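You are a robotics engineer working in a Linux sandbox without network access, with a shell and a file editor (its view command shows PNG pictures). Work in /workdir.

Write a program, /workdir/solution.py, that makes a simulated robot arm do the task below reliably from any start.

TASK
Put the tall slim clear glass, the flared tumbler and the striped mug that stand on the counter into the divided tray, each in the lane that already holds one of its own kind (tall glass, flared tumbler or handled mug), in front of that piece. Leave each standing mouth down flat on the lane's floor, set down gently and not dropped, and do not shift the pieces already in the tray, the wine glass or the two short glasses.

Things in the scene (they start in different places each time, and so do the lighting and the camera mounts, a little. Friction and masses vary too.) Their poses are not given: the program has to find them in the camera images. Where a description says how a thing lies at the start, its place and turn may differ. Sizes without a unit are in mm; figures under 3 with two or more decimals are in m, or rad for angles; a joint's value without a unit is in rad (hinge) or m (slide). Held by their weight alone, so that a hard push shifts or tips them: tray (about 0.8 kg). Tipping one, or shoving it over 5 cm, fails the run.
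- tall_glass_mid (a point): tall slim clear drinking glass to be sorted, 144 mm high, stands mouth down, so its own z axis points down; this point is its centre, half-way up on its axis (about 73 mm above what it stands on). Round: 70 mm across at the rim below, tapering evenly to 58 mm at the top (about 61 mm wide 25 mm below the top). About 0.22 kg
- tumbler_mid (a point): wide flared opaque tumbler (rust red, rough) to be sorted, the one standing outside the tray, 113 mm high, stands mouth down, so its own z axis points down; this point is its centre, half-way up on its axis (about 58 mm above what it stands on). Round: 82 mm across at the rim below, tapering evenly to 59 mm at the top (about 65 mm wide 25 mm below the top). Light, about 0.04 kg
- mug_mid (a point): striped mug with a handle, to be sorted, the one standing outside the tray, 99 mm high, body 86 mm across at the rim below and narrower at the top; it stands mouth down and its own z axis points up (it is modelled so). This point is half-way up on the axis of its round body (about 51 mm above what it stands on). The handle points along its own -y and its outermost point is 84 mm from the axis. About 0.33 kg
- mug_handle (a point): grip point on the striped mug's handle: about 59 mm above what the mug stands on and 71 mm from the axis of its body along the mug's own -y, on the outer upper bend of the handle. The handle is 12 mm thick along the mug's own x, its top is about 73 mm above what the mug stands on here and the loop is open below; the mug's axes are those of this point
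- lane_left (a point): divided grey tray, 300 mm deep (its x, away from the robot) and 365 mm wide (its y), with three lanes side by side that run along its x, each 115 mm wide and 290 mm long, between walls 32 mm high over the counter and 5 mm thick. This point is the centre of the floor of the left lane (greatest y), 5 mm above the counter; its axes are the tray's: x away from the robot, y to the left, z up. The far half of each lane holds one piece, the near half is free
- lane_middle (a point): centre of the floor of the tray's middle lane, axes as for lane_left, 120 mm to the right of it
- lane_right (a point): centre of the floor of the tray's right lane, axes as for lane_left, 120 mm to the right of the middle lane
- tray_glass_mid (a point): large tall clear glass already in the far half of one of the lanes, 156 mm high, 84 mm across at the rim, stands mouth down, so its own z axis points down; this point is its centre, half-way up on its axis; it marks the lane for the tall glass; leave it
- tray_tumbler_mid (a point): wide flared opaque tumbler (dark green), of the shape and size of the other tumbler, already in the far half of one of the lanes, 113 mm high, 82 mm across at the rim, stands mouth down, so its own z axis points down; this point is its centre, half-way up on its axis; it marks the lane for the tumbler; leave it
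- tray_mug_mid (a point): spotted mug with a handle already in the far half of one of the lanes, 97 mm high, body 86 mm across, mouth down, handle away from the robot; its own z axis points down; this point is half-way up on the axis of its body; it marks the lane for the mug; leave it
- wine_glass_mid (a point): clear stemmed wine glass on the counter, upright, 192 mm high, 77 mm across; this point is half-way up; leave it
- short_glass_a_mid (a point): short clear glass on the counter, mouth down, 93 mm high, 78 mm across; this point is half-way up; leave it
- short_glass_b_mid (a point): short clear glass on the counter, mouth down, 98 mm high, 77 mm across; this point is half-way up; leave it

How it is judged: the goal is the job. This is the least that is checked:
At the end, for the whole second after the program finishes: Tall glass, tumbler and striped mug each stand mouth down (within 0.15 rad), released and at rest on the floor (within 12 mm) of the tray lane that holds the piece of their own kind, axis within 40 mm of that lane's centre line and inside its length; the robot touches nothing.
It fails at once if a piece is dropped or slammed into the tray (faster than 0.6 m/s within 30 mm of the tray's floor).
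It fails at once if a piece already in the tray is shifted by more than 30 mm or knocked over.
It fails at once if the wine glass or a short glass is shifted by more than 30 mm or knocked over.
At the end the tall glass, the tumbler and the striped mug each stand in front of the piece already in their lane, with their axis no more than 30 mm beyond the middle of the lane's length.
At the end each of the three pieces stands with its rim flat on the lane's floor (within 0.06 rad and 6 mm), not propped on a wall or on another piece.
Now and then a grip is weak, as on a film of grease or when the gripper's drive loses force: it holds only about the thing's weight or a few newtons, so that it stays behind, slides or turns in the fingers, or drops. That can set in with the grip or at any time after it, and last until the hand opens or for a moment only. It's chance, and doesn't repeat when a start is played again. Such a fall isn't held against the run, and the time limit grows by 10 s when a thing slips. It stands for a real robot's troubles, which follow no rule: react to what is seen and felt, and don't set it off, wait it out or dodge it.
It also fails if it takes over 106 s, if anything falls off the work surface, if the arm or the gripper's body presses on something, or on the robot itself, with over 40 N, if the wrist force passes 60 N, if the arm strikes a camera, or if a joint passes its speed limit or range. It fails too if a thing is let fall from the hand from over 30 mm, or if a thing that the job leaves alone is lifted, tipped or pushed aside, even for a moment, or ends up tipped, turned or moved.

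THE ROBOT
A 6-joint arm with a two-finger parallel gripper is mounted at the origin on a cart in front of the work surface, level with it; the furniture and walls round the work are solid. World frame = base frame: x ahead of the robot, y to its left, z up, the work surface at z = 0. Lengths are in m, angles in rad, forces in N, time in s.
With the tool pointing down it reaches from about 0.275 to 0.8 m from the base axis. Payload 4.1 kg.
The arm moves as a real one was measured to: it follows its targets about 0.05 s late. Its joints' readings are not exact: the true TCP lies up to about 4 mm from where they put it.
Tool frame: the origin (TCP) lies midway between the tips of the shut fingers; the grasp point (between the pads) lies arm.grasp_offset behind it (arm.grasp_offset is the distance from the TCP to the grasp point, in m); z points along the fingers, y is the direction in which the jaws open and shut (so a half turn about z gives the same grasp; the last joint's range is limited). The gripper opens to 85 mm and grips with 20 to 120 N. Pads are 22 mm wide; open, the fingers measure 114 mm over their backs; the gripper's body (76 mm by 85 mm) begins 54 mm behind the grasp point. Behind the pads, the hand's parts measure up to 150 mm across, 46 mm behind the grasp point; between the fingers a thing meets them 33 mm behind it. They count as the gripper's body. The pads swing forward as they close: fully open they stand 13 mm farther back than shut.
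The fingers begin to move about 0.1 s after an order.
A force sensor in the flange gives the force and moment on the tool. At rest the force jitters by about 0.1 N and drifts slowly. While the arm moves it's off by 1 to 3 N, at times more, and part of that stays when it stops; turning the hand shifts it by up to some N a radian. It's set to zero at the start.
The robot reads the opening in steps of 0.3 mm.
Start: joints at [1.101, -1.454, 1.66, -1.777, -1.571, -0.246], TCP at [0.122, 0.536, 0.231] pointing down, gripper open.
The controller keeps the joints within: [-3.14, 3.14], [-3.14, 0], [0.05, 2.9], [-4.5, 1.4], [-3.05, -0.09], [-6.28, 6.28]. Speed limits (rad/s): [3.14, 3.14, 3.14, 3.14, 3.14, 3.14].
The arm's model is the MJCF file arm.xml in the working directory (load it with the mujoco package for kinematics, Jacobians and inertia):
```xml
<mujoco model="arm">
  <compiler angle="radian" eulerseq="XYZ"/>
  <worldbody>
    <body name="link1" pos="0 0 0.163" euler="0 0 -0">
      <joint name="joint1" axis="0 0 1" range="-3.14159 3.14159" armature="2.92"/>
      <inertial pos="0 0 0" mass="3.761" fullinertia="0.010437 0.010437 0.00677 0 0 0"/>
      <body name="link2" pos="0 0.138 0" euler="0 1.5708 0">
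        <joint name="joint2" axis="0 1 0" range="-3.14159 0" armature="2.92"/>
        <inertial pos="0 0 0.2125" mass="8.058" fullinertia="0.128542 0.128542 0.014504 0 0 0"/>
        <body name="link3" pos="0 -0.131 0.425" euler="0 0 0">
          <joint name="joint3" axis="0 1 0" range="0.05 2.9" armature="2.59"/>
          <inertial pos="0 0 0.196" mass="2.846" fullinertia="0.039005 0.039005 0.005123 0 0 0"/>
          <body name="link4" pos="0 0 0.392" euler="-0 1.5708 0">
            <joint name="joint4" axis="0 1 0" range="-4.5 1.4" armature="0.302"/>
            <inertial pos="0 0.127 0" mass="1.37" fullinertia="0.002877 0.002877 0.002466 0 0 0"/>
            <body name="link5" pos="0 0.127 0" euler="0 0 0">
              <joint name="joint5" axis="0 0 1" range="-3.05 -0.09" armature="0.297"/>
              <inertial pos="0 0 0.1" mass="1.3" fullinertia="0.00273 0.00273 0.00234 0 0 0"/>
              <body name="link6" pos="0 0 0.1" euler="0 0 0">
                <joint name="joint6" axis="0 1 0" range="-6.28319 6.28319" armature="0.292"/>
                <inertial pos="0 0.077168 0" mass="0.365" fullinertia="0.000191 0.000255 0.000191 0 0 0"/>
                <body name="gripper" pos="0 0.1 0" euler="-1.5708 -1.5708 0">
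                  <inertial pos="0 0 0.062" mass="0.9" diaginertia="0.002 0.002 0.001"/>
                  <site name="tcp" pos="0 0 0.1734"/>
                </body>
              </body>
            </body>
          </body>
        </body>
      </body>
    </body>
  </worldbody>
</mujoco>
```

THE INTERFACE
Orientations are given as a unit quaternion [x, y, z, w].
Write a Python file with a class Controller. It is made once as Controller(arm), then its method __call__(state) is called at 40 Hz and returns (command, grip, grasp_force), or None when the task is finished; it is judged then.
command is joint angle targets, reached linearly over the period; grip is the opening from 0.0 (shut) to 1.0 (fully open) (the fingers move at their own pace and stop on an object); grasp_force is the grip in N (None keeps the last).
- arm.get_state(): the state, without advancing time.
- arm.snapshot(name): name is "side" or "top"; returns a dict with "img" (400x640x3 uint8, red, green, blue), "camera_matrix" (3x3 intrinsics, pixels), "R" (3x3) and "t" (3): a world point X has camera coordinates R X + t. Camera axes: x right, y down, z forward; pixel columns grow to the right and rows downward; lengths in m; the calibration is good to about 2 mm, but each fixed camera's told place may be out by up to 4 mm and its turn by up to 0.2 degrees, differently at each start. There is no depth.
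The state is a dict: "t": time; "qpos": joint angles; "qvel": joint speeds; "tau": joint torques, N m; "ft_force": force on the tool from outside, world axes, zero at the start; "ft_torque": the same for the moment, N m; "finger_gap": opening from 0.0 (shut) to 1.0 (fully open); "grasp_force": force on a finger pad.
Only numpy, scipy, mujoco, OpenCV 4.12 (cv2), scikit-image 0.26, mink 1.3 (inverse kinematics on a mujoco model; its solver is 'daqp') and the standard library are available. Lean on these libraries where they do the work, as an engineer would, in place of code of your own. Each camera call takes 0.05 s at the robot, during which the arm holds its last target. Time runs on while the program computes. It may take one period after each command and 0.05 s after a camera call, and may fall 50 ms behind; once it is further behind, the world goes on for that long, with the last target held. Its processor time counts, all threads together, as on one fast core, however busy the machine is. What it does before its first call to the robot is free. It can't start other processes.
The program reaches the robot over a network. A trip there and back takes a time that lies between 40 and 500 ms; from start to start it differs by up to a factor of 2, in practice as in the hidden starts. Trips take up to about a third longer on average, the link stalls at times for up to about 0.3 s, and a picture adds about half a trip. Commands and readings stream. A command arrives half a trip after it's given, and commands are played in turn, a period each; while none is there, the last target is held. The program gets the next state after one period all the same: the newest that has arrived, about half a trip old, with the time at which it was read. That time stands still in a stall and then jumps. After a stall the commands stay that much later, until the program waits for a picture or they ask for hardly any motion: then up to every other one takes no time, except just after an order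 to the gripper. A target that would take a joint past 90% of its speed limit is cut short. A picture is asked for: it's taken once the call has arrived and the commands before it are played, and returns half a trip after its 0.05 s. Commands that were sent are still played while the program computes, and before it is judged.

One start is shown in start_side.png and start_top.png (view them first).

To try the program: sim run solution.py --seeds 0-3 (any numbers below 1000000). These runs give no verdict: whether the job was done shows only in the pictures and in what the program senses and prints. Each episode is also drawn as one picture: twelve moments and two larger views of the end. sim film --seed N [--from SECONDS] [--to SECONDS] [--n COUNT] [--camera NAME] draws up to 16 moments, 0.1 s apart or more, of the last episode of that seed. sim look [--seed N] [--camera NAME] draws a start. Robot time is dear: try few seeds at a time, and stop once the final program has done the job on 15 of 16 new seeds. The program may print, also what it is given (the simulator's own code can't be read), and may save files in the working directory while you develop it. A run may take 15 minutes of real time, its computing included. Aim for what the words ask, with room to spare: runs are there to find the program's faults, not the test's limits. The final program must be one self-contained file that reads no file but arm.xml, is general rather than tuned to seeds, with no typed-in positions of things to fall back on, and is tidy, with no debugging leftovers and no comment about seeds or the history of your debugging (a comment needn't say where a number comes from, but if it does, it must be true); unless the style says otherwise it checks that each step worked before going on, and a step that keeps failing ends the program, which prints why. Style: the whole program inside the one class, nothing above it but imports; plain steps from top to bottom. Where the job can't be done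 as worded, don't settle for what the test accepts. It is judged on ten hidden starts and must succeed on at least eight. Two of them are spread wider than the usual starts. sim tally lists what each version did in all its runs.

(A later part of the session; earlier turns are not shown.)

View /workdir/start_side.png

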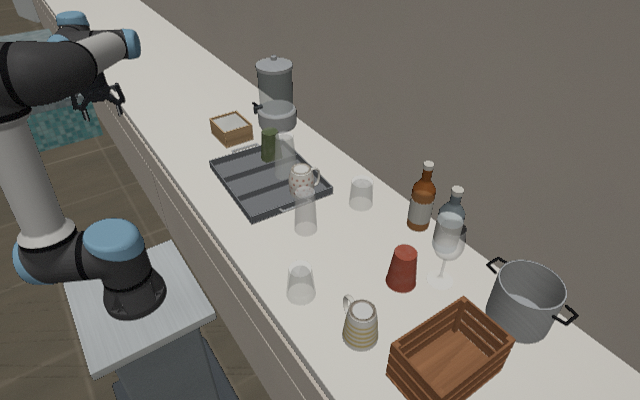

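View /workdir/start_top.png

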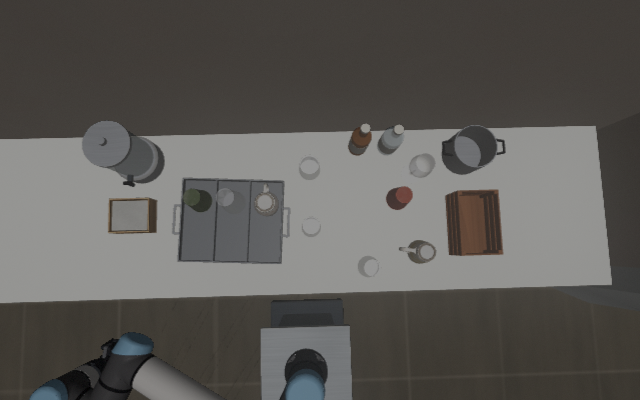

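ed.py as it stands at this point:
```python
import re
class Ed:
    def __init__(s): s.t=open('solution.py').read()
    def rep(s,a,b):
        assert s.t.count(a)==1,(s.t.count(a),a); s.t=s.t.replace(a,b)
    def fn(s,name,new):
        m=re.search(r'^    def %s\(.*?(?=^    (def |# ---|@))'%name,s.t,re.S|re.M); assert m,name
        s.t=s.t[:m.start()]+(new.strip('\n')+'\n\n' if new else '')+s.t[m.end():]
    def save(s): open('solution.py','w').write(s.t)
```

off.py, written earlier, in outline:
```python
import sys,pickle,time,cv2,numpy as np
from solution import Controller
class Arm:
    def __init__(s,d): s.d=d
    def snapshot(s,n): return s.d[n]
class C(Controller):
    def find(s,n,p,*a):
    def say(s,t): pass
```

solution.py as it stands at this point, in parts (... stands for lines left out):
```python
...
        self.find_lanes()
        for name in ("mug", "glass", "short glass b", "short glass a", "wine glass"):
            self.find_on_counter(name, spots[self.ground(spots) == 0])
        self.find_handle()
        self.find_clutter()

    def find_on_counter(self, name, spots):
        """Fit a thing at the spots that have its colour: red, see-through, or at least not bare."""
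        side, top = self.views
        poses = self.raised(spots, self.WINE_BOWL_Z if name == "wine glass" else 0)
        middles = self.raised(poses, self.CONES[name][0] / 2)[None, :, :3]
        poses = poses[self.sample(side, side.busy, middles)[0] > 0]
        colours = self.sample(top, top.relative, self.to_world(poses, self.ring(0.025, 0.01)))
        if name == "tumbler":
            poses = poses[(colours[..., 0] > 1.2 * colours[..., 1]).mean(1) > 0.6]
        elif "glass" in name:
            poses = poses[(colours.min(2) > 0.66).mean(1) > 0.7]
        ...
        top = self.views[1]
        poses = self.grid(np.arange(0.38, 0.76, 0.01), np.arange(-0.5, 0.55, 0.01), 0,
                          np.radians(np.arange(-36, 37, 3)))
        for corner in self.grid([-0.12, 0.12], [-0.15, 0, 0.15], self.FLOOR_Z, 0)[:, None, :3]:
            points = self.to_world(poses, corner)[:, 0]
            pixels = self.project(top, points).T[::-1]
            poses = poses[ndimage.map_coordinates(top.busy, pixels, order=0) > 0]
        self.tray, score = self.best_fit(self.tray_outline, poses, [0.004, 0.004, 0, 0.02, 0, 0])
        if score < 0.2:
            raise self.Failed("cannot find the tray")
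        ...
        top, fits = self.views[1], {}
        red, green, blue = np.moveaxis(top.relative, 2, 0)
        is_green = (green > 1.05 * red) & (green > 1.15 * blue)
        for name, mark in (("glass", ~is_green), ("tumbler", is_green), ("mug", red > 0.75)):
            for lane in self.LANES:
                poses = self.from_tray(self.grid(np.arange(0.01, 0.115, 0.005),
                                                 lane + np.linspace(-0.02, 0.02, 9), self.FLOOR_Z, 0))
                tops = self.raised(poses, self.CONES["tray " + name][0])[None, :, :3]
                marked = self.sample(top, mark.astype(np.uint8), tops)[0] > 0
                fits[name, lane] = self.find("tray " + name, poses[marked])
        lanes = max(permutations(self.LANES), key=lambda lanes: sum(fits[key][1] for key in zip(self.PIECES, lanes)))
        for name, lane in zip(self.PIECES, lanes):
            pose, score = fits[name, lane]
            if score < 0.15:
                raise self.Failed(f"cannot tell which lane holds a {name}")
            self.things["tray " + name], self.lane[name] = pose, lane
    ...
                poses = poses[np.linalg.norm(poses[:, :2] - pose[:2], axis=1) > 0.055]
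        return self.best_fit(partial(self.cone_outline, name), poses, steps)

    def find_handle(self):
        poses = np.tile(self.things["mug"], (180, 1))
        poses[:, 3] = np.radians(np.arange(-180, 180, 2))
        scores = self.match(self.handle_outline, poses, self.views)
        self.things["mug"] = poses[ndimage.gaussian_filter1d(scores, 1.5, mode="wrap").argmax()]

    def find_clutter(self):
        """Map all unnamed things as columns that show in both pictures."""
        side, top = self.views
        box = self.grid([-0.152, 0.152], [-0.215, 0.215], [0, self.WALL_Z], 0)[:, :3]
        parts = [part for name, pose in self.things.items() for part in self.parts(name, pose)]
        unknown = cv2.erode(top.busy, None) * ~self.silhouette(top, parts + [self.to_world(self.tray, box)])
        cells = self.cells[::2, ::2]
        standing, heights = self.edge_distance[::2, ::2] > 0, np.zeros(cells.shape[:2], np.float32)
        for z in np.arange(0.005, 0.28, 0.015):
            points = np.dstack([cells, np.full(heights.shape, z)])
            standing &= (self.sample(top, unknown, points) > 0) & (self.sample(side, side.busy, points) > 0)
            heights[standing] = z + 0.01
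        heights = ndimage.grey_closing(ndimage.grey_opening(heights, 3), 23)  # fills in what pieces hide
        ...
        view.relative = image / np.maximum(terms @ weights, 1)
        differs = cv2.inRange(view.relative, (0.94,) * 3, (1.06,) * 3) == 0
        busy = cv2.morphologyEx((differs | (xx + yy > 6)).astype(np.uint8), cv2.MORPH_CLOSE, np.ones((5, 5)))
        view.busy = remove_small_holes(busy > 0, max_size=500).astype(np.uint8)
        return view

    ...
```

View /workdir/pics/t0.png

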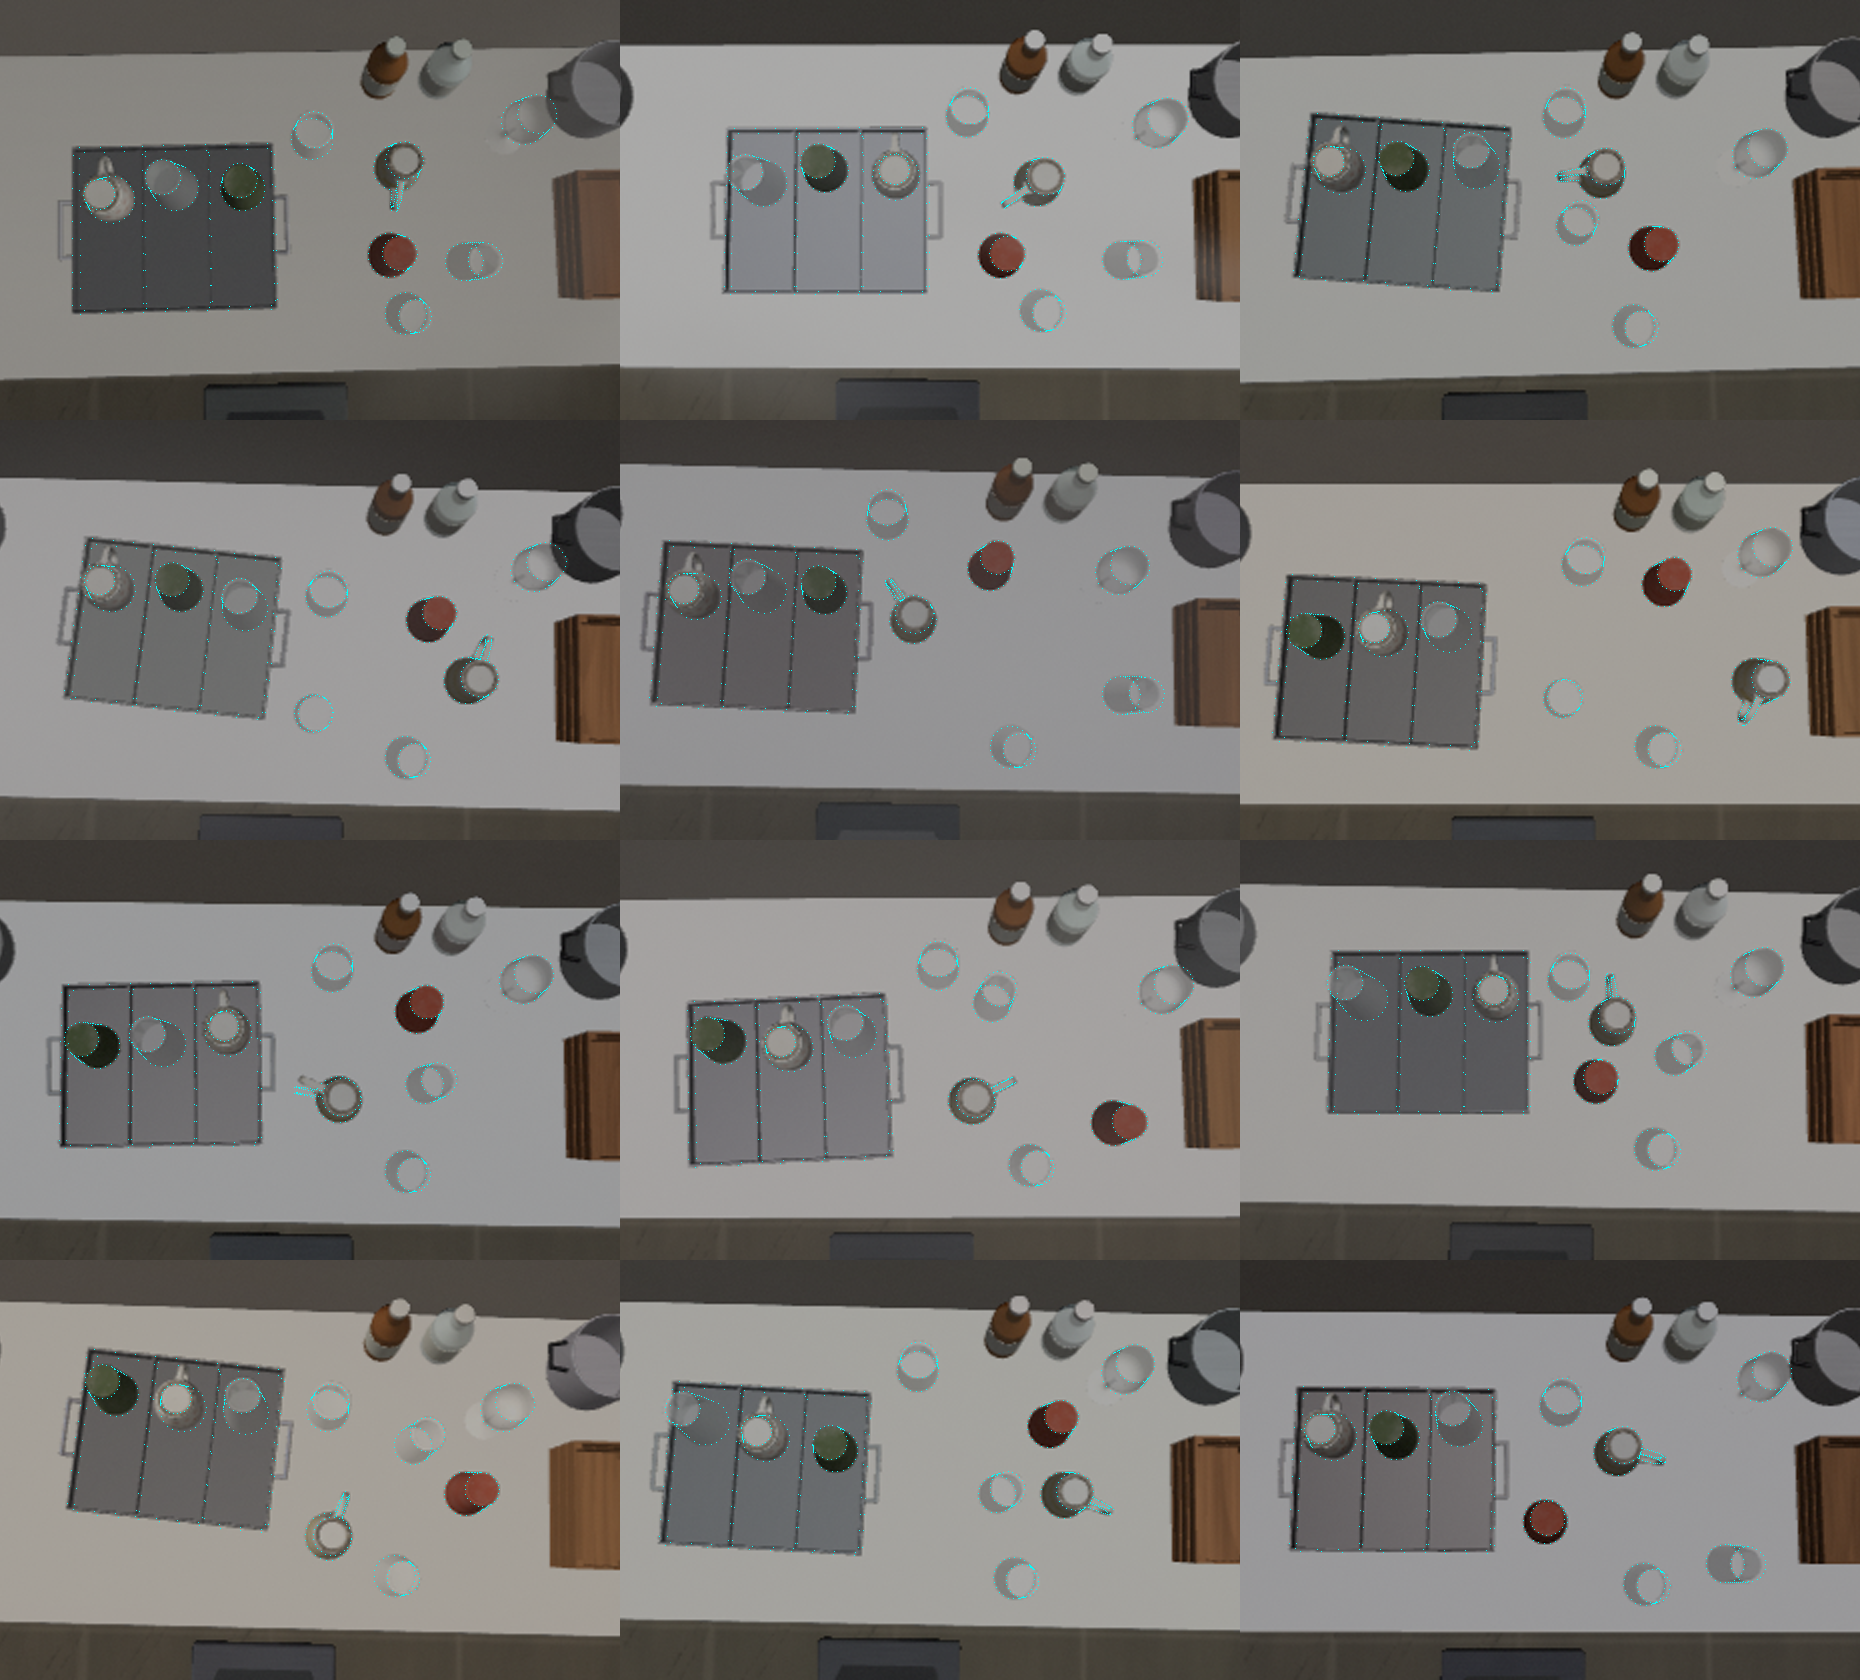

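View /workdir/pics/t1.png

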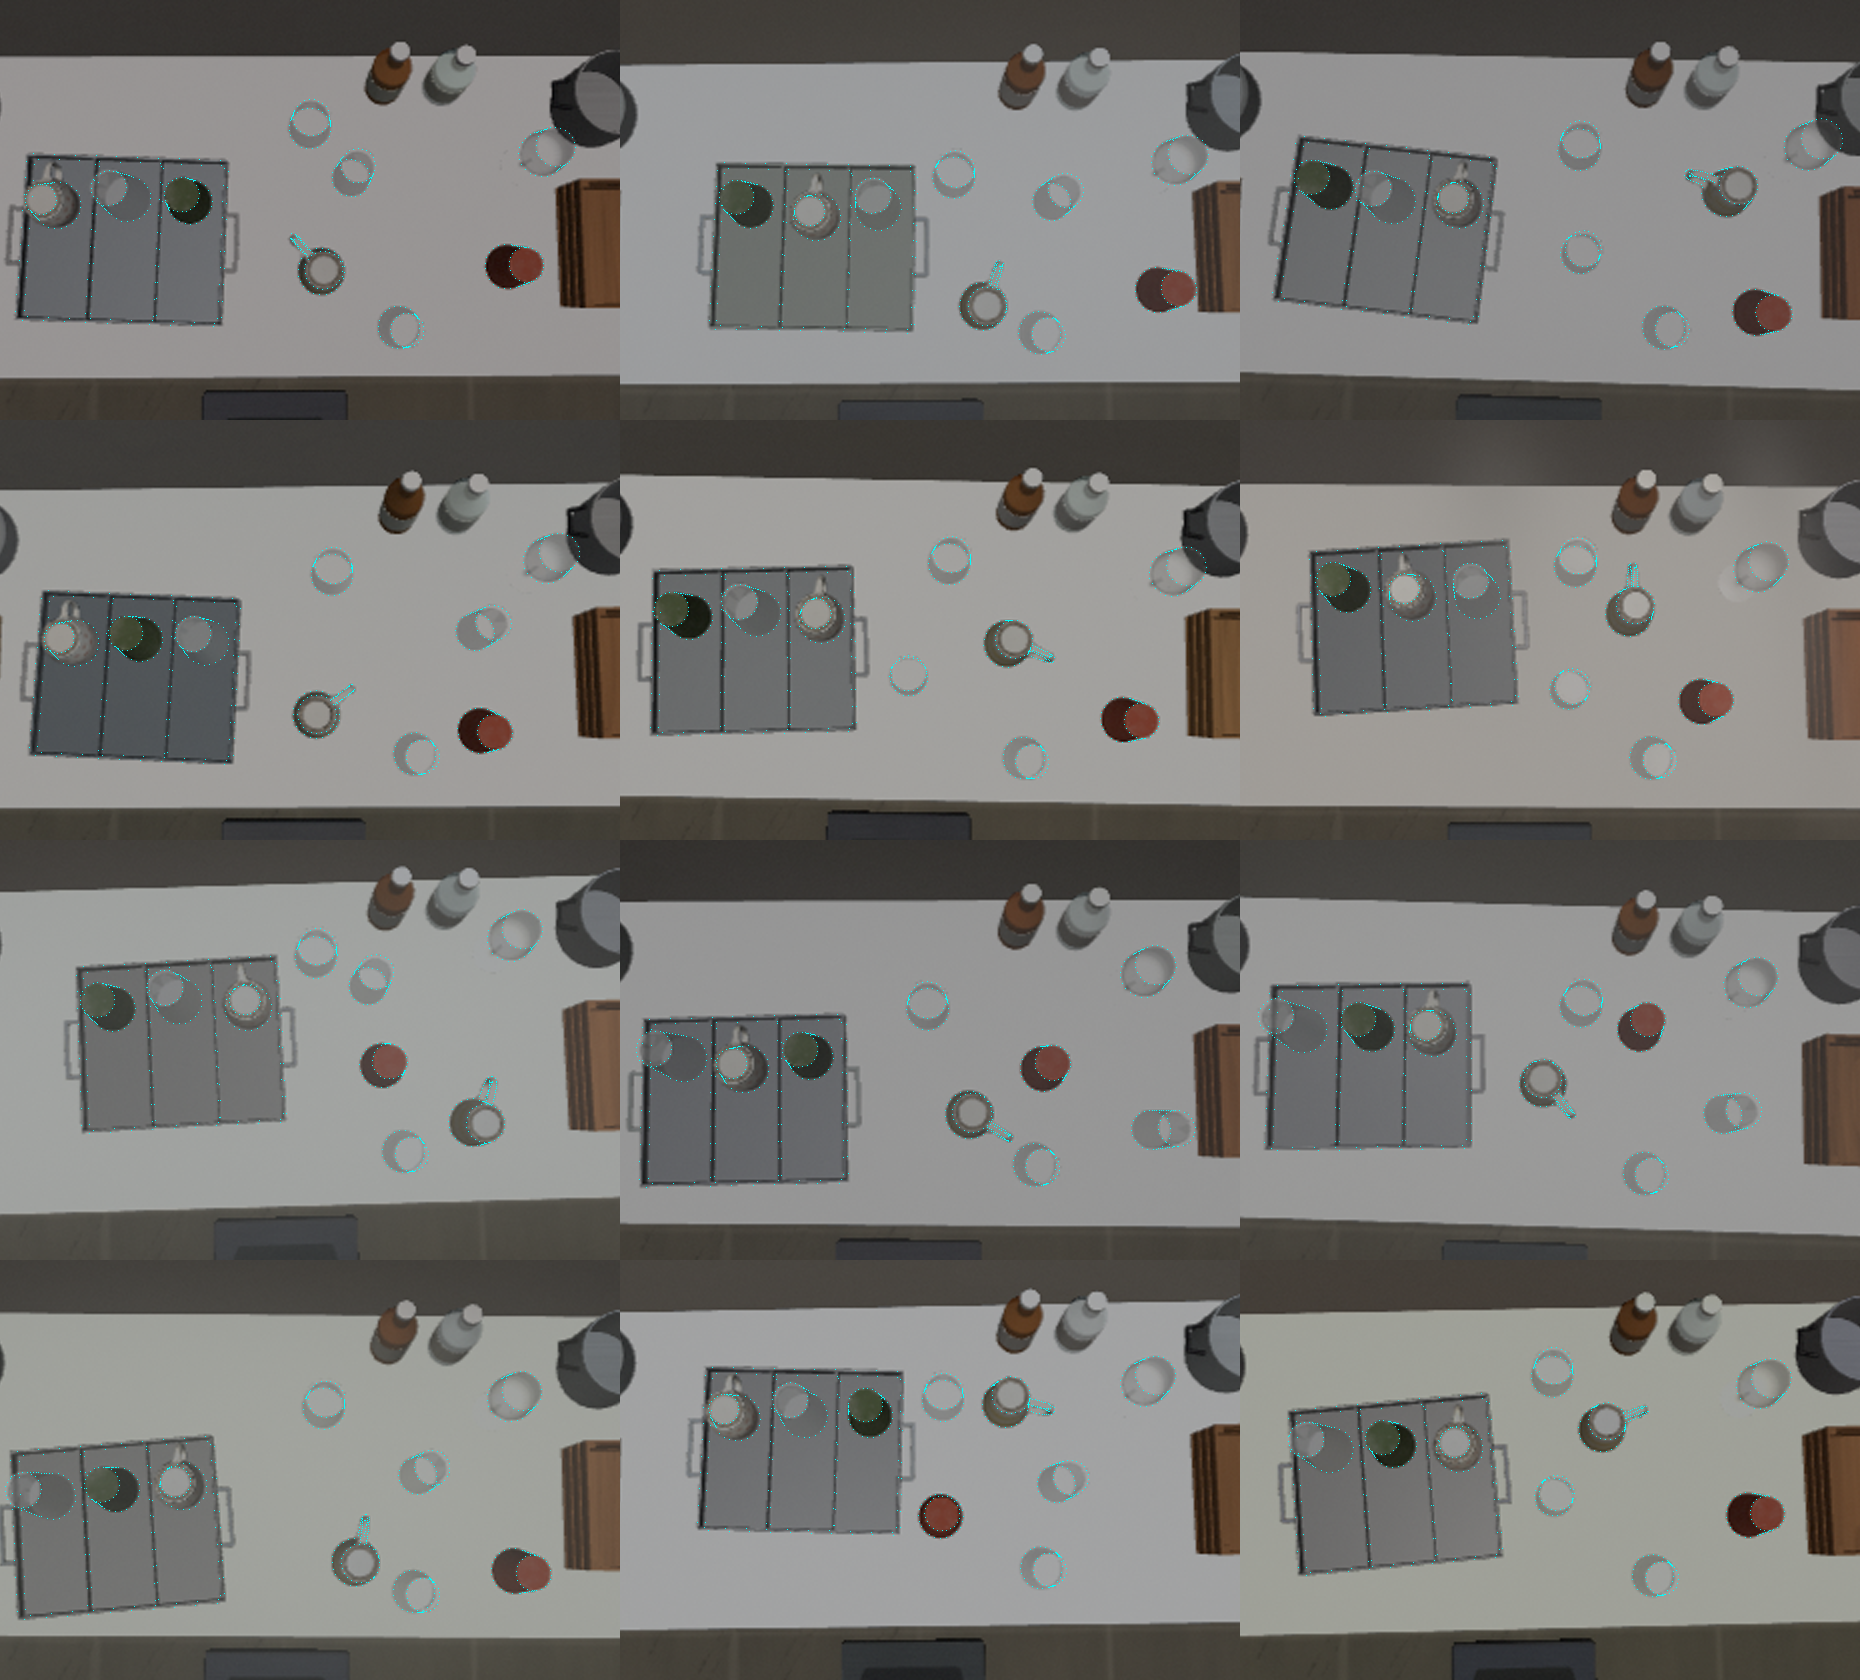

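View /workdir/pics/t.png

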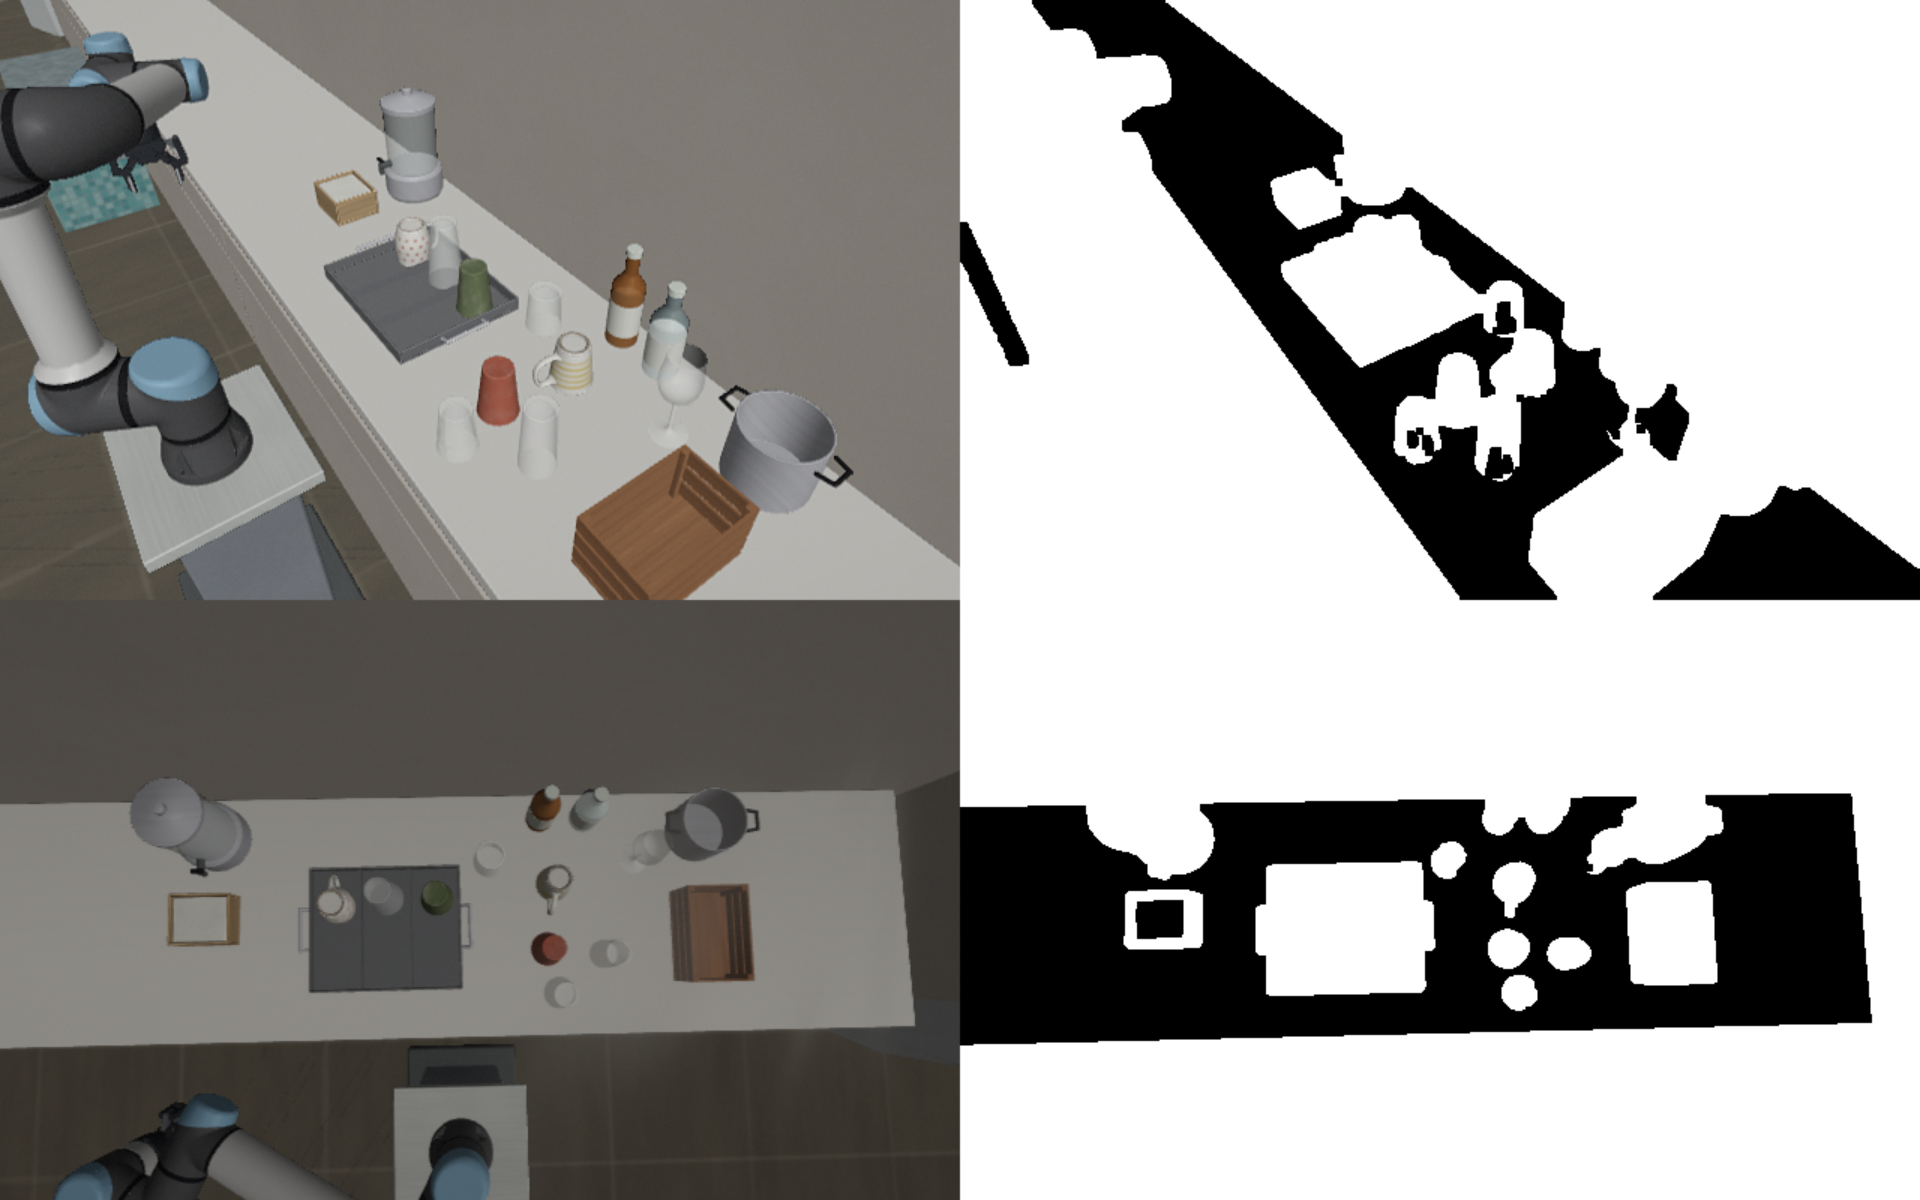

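```bash
cd /workdir; cat > e4.py <<'E'
from ed import Ed
e=Ed()
e.rep('''        poses = poses[self.sample(side, side.busy, middles)[0] > 0]
''','''        poses = poses[sum(self.sample(view, view.busy, middles)[0] for view in self.views) > 0]
''')
e.rep('''at least not bare."""
        side, top = self.views
''','''at least not bare."""
        top = self.views[1]
''')
e.rep("1.2 * colours[..., 1]","1.12 * colours[..., 1]")
e.rep('''        for corner in self.grid([-0.12, 0.12], [-0.15, 0, 0.15], self.FLOOR_Z, 0)[:, None, :3]:
            points = self.to_world(poses, corner)[:, 0]
            pixels = self.project(top, points).T[::-1]
            poses = poses[ndimage.map_coordinates(top.busy, pixels, order=0) > 0]
''','''        corners = self.grid([-0.145, 0.145], [-0.18, -0.06, 0.06, 0.18], self.WALL_Z / 2, 0)[:, :3]
        pixels = self.project(top, self.to_world(poses, corners)).T[::-1]
        poses = poses[ndimage.map_coordinates(cv2.dilate(top.busy, None), pixels, order=0).all(0)]
''')
e.rep("[0.004, 0.004, 0, 0.02, 0, 0]","(0.004, 0.004, 0, 0.015, 0, 0)")
e.rep('''        for name, mark in (("glass", ~is_green), ("tumbler", is_green), ("mug", red > 0.75)):
''','''        for name, has_colour in (("glass", ~is_green), ("tumbler", is_green), ("mug", red > 0.75)):
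''')
e.rep('''                tops = self.raised(poses, self.CONES["tray " + name][0])[None, :, :3]
                marked = self.sample(top, mark.astype(np.uint8), tops)[0] > 0
                fits[name, lane] = self.find("tray " + name, poses[marked])
        lanes = max(permutations(self.LANES), key=lambda lanes: sum(fits[key][1] for key in zip(self.PIECES, lanes)))
''','''                pose, score = self.find("tray " + name, poses)
                face = self.to_world(pose[None], self.ring(0.012, self.CONES["tray " + name][0]))
                fits[name, lane] = pose, score + 0.15 * self.sample(top, np.uint8(has_colour), face).mean()
        lanes = max(permutations(self.LANES),
                    key=lambda lanes: sum(fits[key][1] for key in zip(self.PIECES, lanes)))
''')
e.rep("            if score < 0.15:","            if score < 0.3:")
e.fn('find_handle','''
    def find_handle(self):
        """Turn the mug until its handle lies on edges and on something that is not bare counter."""
        top = self.views[1]
        poses = np.tile(self.things["mug"], (180, 1))
        poses[:, 3] = np.radians(np.arange(-180, 180, 2))
        bend = self.to_world(poses, np.insert(self.HANDLE[2:5], 1, 0, axis=1))
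        covered = self.sample(top, cv2.GaussianBlur(np.float32(top.busy), (0, 0), 2), bend).mean(1)
        scores = self.match(self.handle_outline, poses, self.views) + 0.15 * covered
        self.things["mug"] = poses[ndimage.gaussian_filter1d(scores, 2, mode="wrap").argmax()]
''')
e.rep('''        """Map all unnamed things as columns that show in both pictures."""
        side, top = self.views
''','''        """Map all unnamed things as the tallest columns that their outlines from above allow."""
        top = self.views[1]
''')
e.rep("(self.sample(top, unknown, points) > 0) & (self.sample(side, side.busy, points) > 0)","self.sample(top, unknown, points) > 0")
e.rep("max_size=500","max_size=400")
e.save()
E
python e4.py
cat > stress.py <<'E'
from off import *
import glob,multiprocessing as mp
def one(f):
    c=load(f); c.survey(); ref=dict(c.things); o=f
    v=c.views[1]; u=c.project(v,c.things['mug'][:3]+[0,0,.05]).astype(int)-30
    im=cv2.resize(c.arm.d['top']['img'][u[1]:u[1]+60,u[0]:u[0]+60],(240,240),interpolation=cv2.INTER_CUBIC)
    for q in c.project(v,c.handle_outline(c.things['mug'][None],v.centre)[0][0]): cv2.circle(im,tuple(((q-u+.5)*4).astype(int)),0,(0,255,255),-1)
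    H=cv2.applyColorMap(np.uint8(np.clip(c.height_map(None)/.3,0,1)*255),cv2.COLORMAP_TURBO); H[c.edge_distance==0]=0
    w=list(c.PIECES)
    while w:
        n,r=c.choose(w); w.remove(n); cv2.polylines(H,[np.int32((r[:,1::-1]-c.MAP_ORIGIN[::-1])/c.CELL)],False,(255,255,255) if r[:,2].max()-c.GRIP_HEIGHT[n]<.06 else (255,0,255),2)
        c.things[n]=c.things[n]+r[-1]-r[0]
    c.things={k:ref[k] for k in ref if k in('mug','tumbler') or 'tray' in k}; c.things['x']=ref['glass']
    s=c.grid(np.arange(0.28, 0.84, 0.007), np.arange(-0.68, 0.68, 0.007), 0, 0)
    try: c.find_on_counter('glass',s[c.ground(s)==0])
    except c.Failed: pass
    o+=' '+str([x for x in c.sc if x.startswith('g:')])
    d=load(f); rng=np.random.default_rng(0)
    for n in('side','top'):
        s=d.arm.d[n]; s['img']=np.uint8(np.clip(cv2.GaussianBlur(s['img'],(0,0),.6)*np.array([.62,.58,.5])+25+rng.normal(0,1.5,s['img'].shape),0,255))
    try:
        d.survey(); o+=f" lanes {d.lane==c.lane} tray {np.abs(d.tray-c.tray).max():.3f} "+str({k:round(float(np.abs(d.things[k]-ref[k])[:2].max()),3) for k in ref if np.abs(d.things[k]-ref[k])[:2].max()>.003})+f" yaw {d.things['mug'][3]-ref['mug'][3]:.2f}"
    except c.Failed as e: o+=' FAIL '+str(e)
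    return o,im,cv2.resize(H[::-1,::-1],(480,230),interpolation=cv2.INTER_AREA)
R=mp.Pool(4).map(one,sorted(glob.glob('data/s*.pkl')))
for r in R: print(r[0])
cv2.imwrite('pics/t0.png',np.vstack([np.hstack([r[1] for r in R[i:i+8]]) for i in range(0,32,8)])[...,::-1])
cv2.imwrite('pics/t1.png',np.vstack([np.hstack([r[2] for r in R[i:i+4]]) for i in range(0,32,4)]))
E
OMP_NUM_THREADS=1 python stress.py
```

View /workdir/pics/t0.png

View /workdir/pics/t1.png

```text
data/s0.pkl ['g:0.46', 'g:0.30'] lanes True tray 0.001 {} yaw 0.00
data/s1.pkl ['g:0.51', 'g:0.32'] lanes True tray 0.002 {} yaw 0.00
data/s2.pkl ['g:0.49', 'g:0.28'] lanes True tray 0.002 {} yaw 0.00
data/s20.pkl ['g:0.43', 'g:0.25'] FAIL cannot find the short glass b
data/s21.pkl ['g:0.40', 'g:0.32'] lanes True tray 0.002 {} yaw 0.03
data/s22.pkl ['g:0.53', 'g:0.31'] lanes True tray 0.005 {} yaw 0.00
data/s23.pkl ['g:0.40', 'g:0.28'] lanes True tray 0.002 {} yaw -0.03
data/s24.pkl ['g:0.49', 'g:0.29'] lanes True tray 0.001 {} yaw 0.00
data/s25.pkl ['g:0.45', 'g:0.29'] lanes True tray 0.001 {'short glass b': 0.419, 'short glass a': 0.327} yaw 0.00
data/s26.pkl ['g:0.49', 'g:0.29'] lanes True tray 0.005 {} yaw 0.00
data/s27.pkl ['g:0.50', 'g:0.31'] lanes True tray 0.001 {} yaw -0.03
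data/s28.pkl ['g:0.45', 'g:0.32'] lanes True tray 0.003 {} yaw 0.00
data/s29.pkl ['g:0.45', 'g:0.31'] lanes True tray 0.002 {} yaw 0.00
data/s3.pkl ['g:0.44', 'g:0.33'] lanes True tray 0.004 {} yaw 0.00
data/s30.pkl ['g:0.45', 'g:0.28'] lanes True tray 0.001 {} yaw 0.00
data/s31.pkl ['g:0.49', 'g:0.32'] lanes True tray 0.001 {} yaw -0.03
data/s32.pkl ['g:0.53', 'g:0.31'] lanes True tray 0.000 {} yaw 0.00
data/s33.pkl ['g:0.50', 'g:0.29'] lanes True tray 0.002 {} yaw 0.00
data/s34.pkl ['g:0.50', 'g:0.31'] lanes True tray 0.001 {} yaw 0.00
data/s35.pkl ['g:0.52', 'g:0.28'] lanes True tray 0.000 {} yaw 0.00
data/s36.pkl ['g:0.51', 'g:0.32'] lanes True tray 0.001 {} yaw 0.00
data/s37.pkl ['g:0.40', 'g:0.30'] lanes True tray 0.001 {} yaw 0.00
data/s38.pkl ['g:0.47', 'g:0.33'] lanes True tray 0.002 {} yaw 0.00
data/s39.pkl ['g:0.53', 'g:0.34'] lanes True tray 0.002 {} yaw 0.00
data/s4.pkl ['g:0.44', 'g:0.32'] lanes True tray 0.001 {} yaw -0.03
data/s40.pkl ['g:0.43', 'g:0.33'] lanes True tray 0.000 {} yaw 0.03
data/s41.pkl ['g:0.47', 'g:0.32'] lanes True tray 0.001 {} yaw 0.03
data/s42.pkl ['g:0.49', 'g:0.31'] lanes True tray 0.002 {} yaw 0.00
data/s43.pkl ['g:0.46', 'g:0.31'] lanes True tray 0.001 {} yaw -0.03
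data/s5.pkl ['g:0.52', 'g:0.30'] lanes True tray 0.003 {} yaw 0.00
data/s6.pkl ['g:0.43', 'g:0.32'] lanes True tray 0.001 {} yaw 0.00
data/s7.pkl ['g:0.44', 'g:0.30'] lanes True tray 0.001 {} yaw 0.00
```

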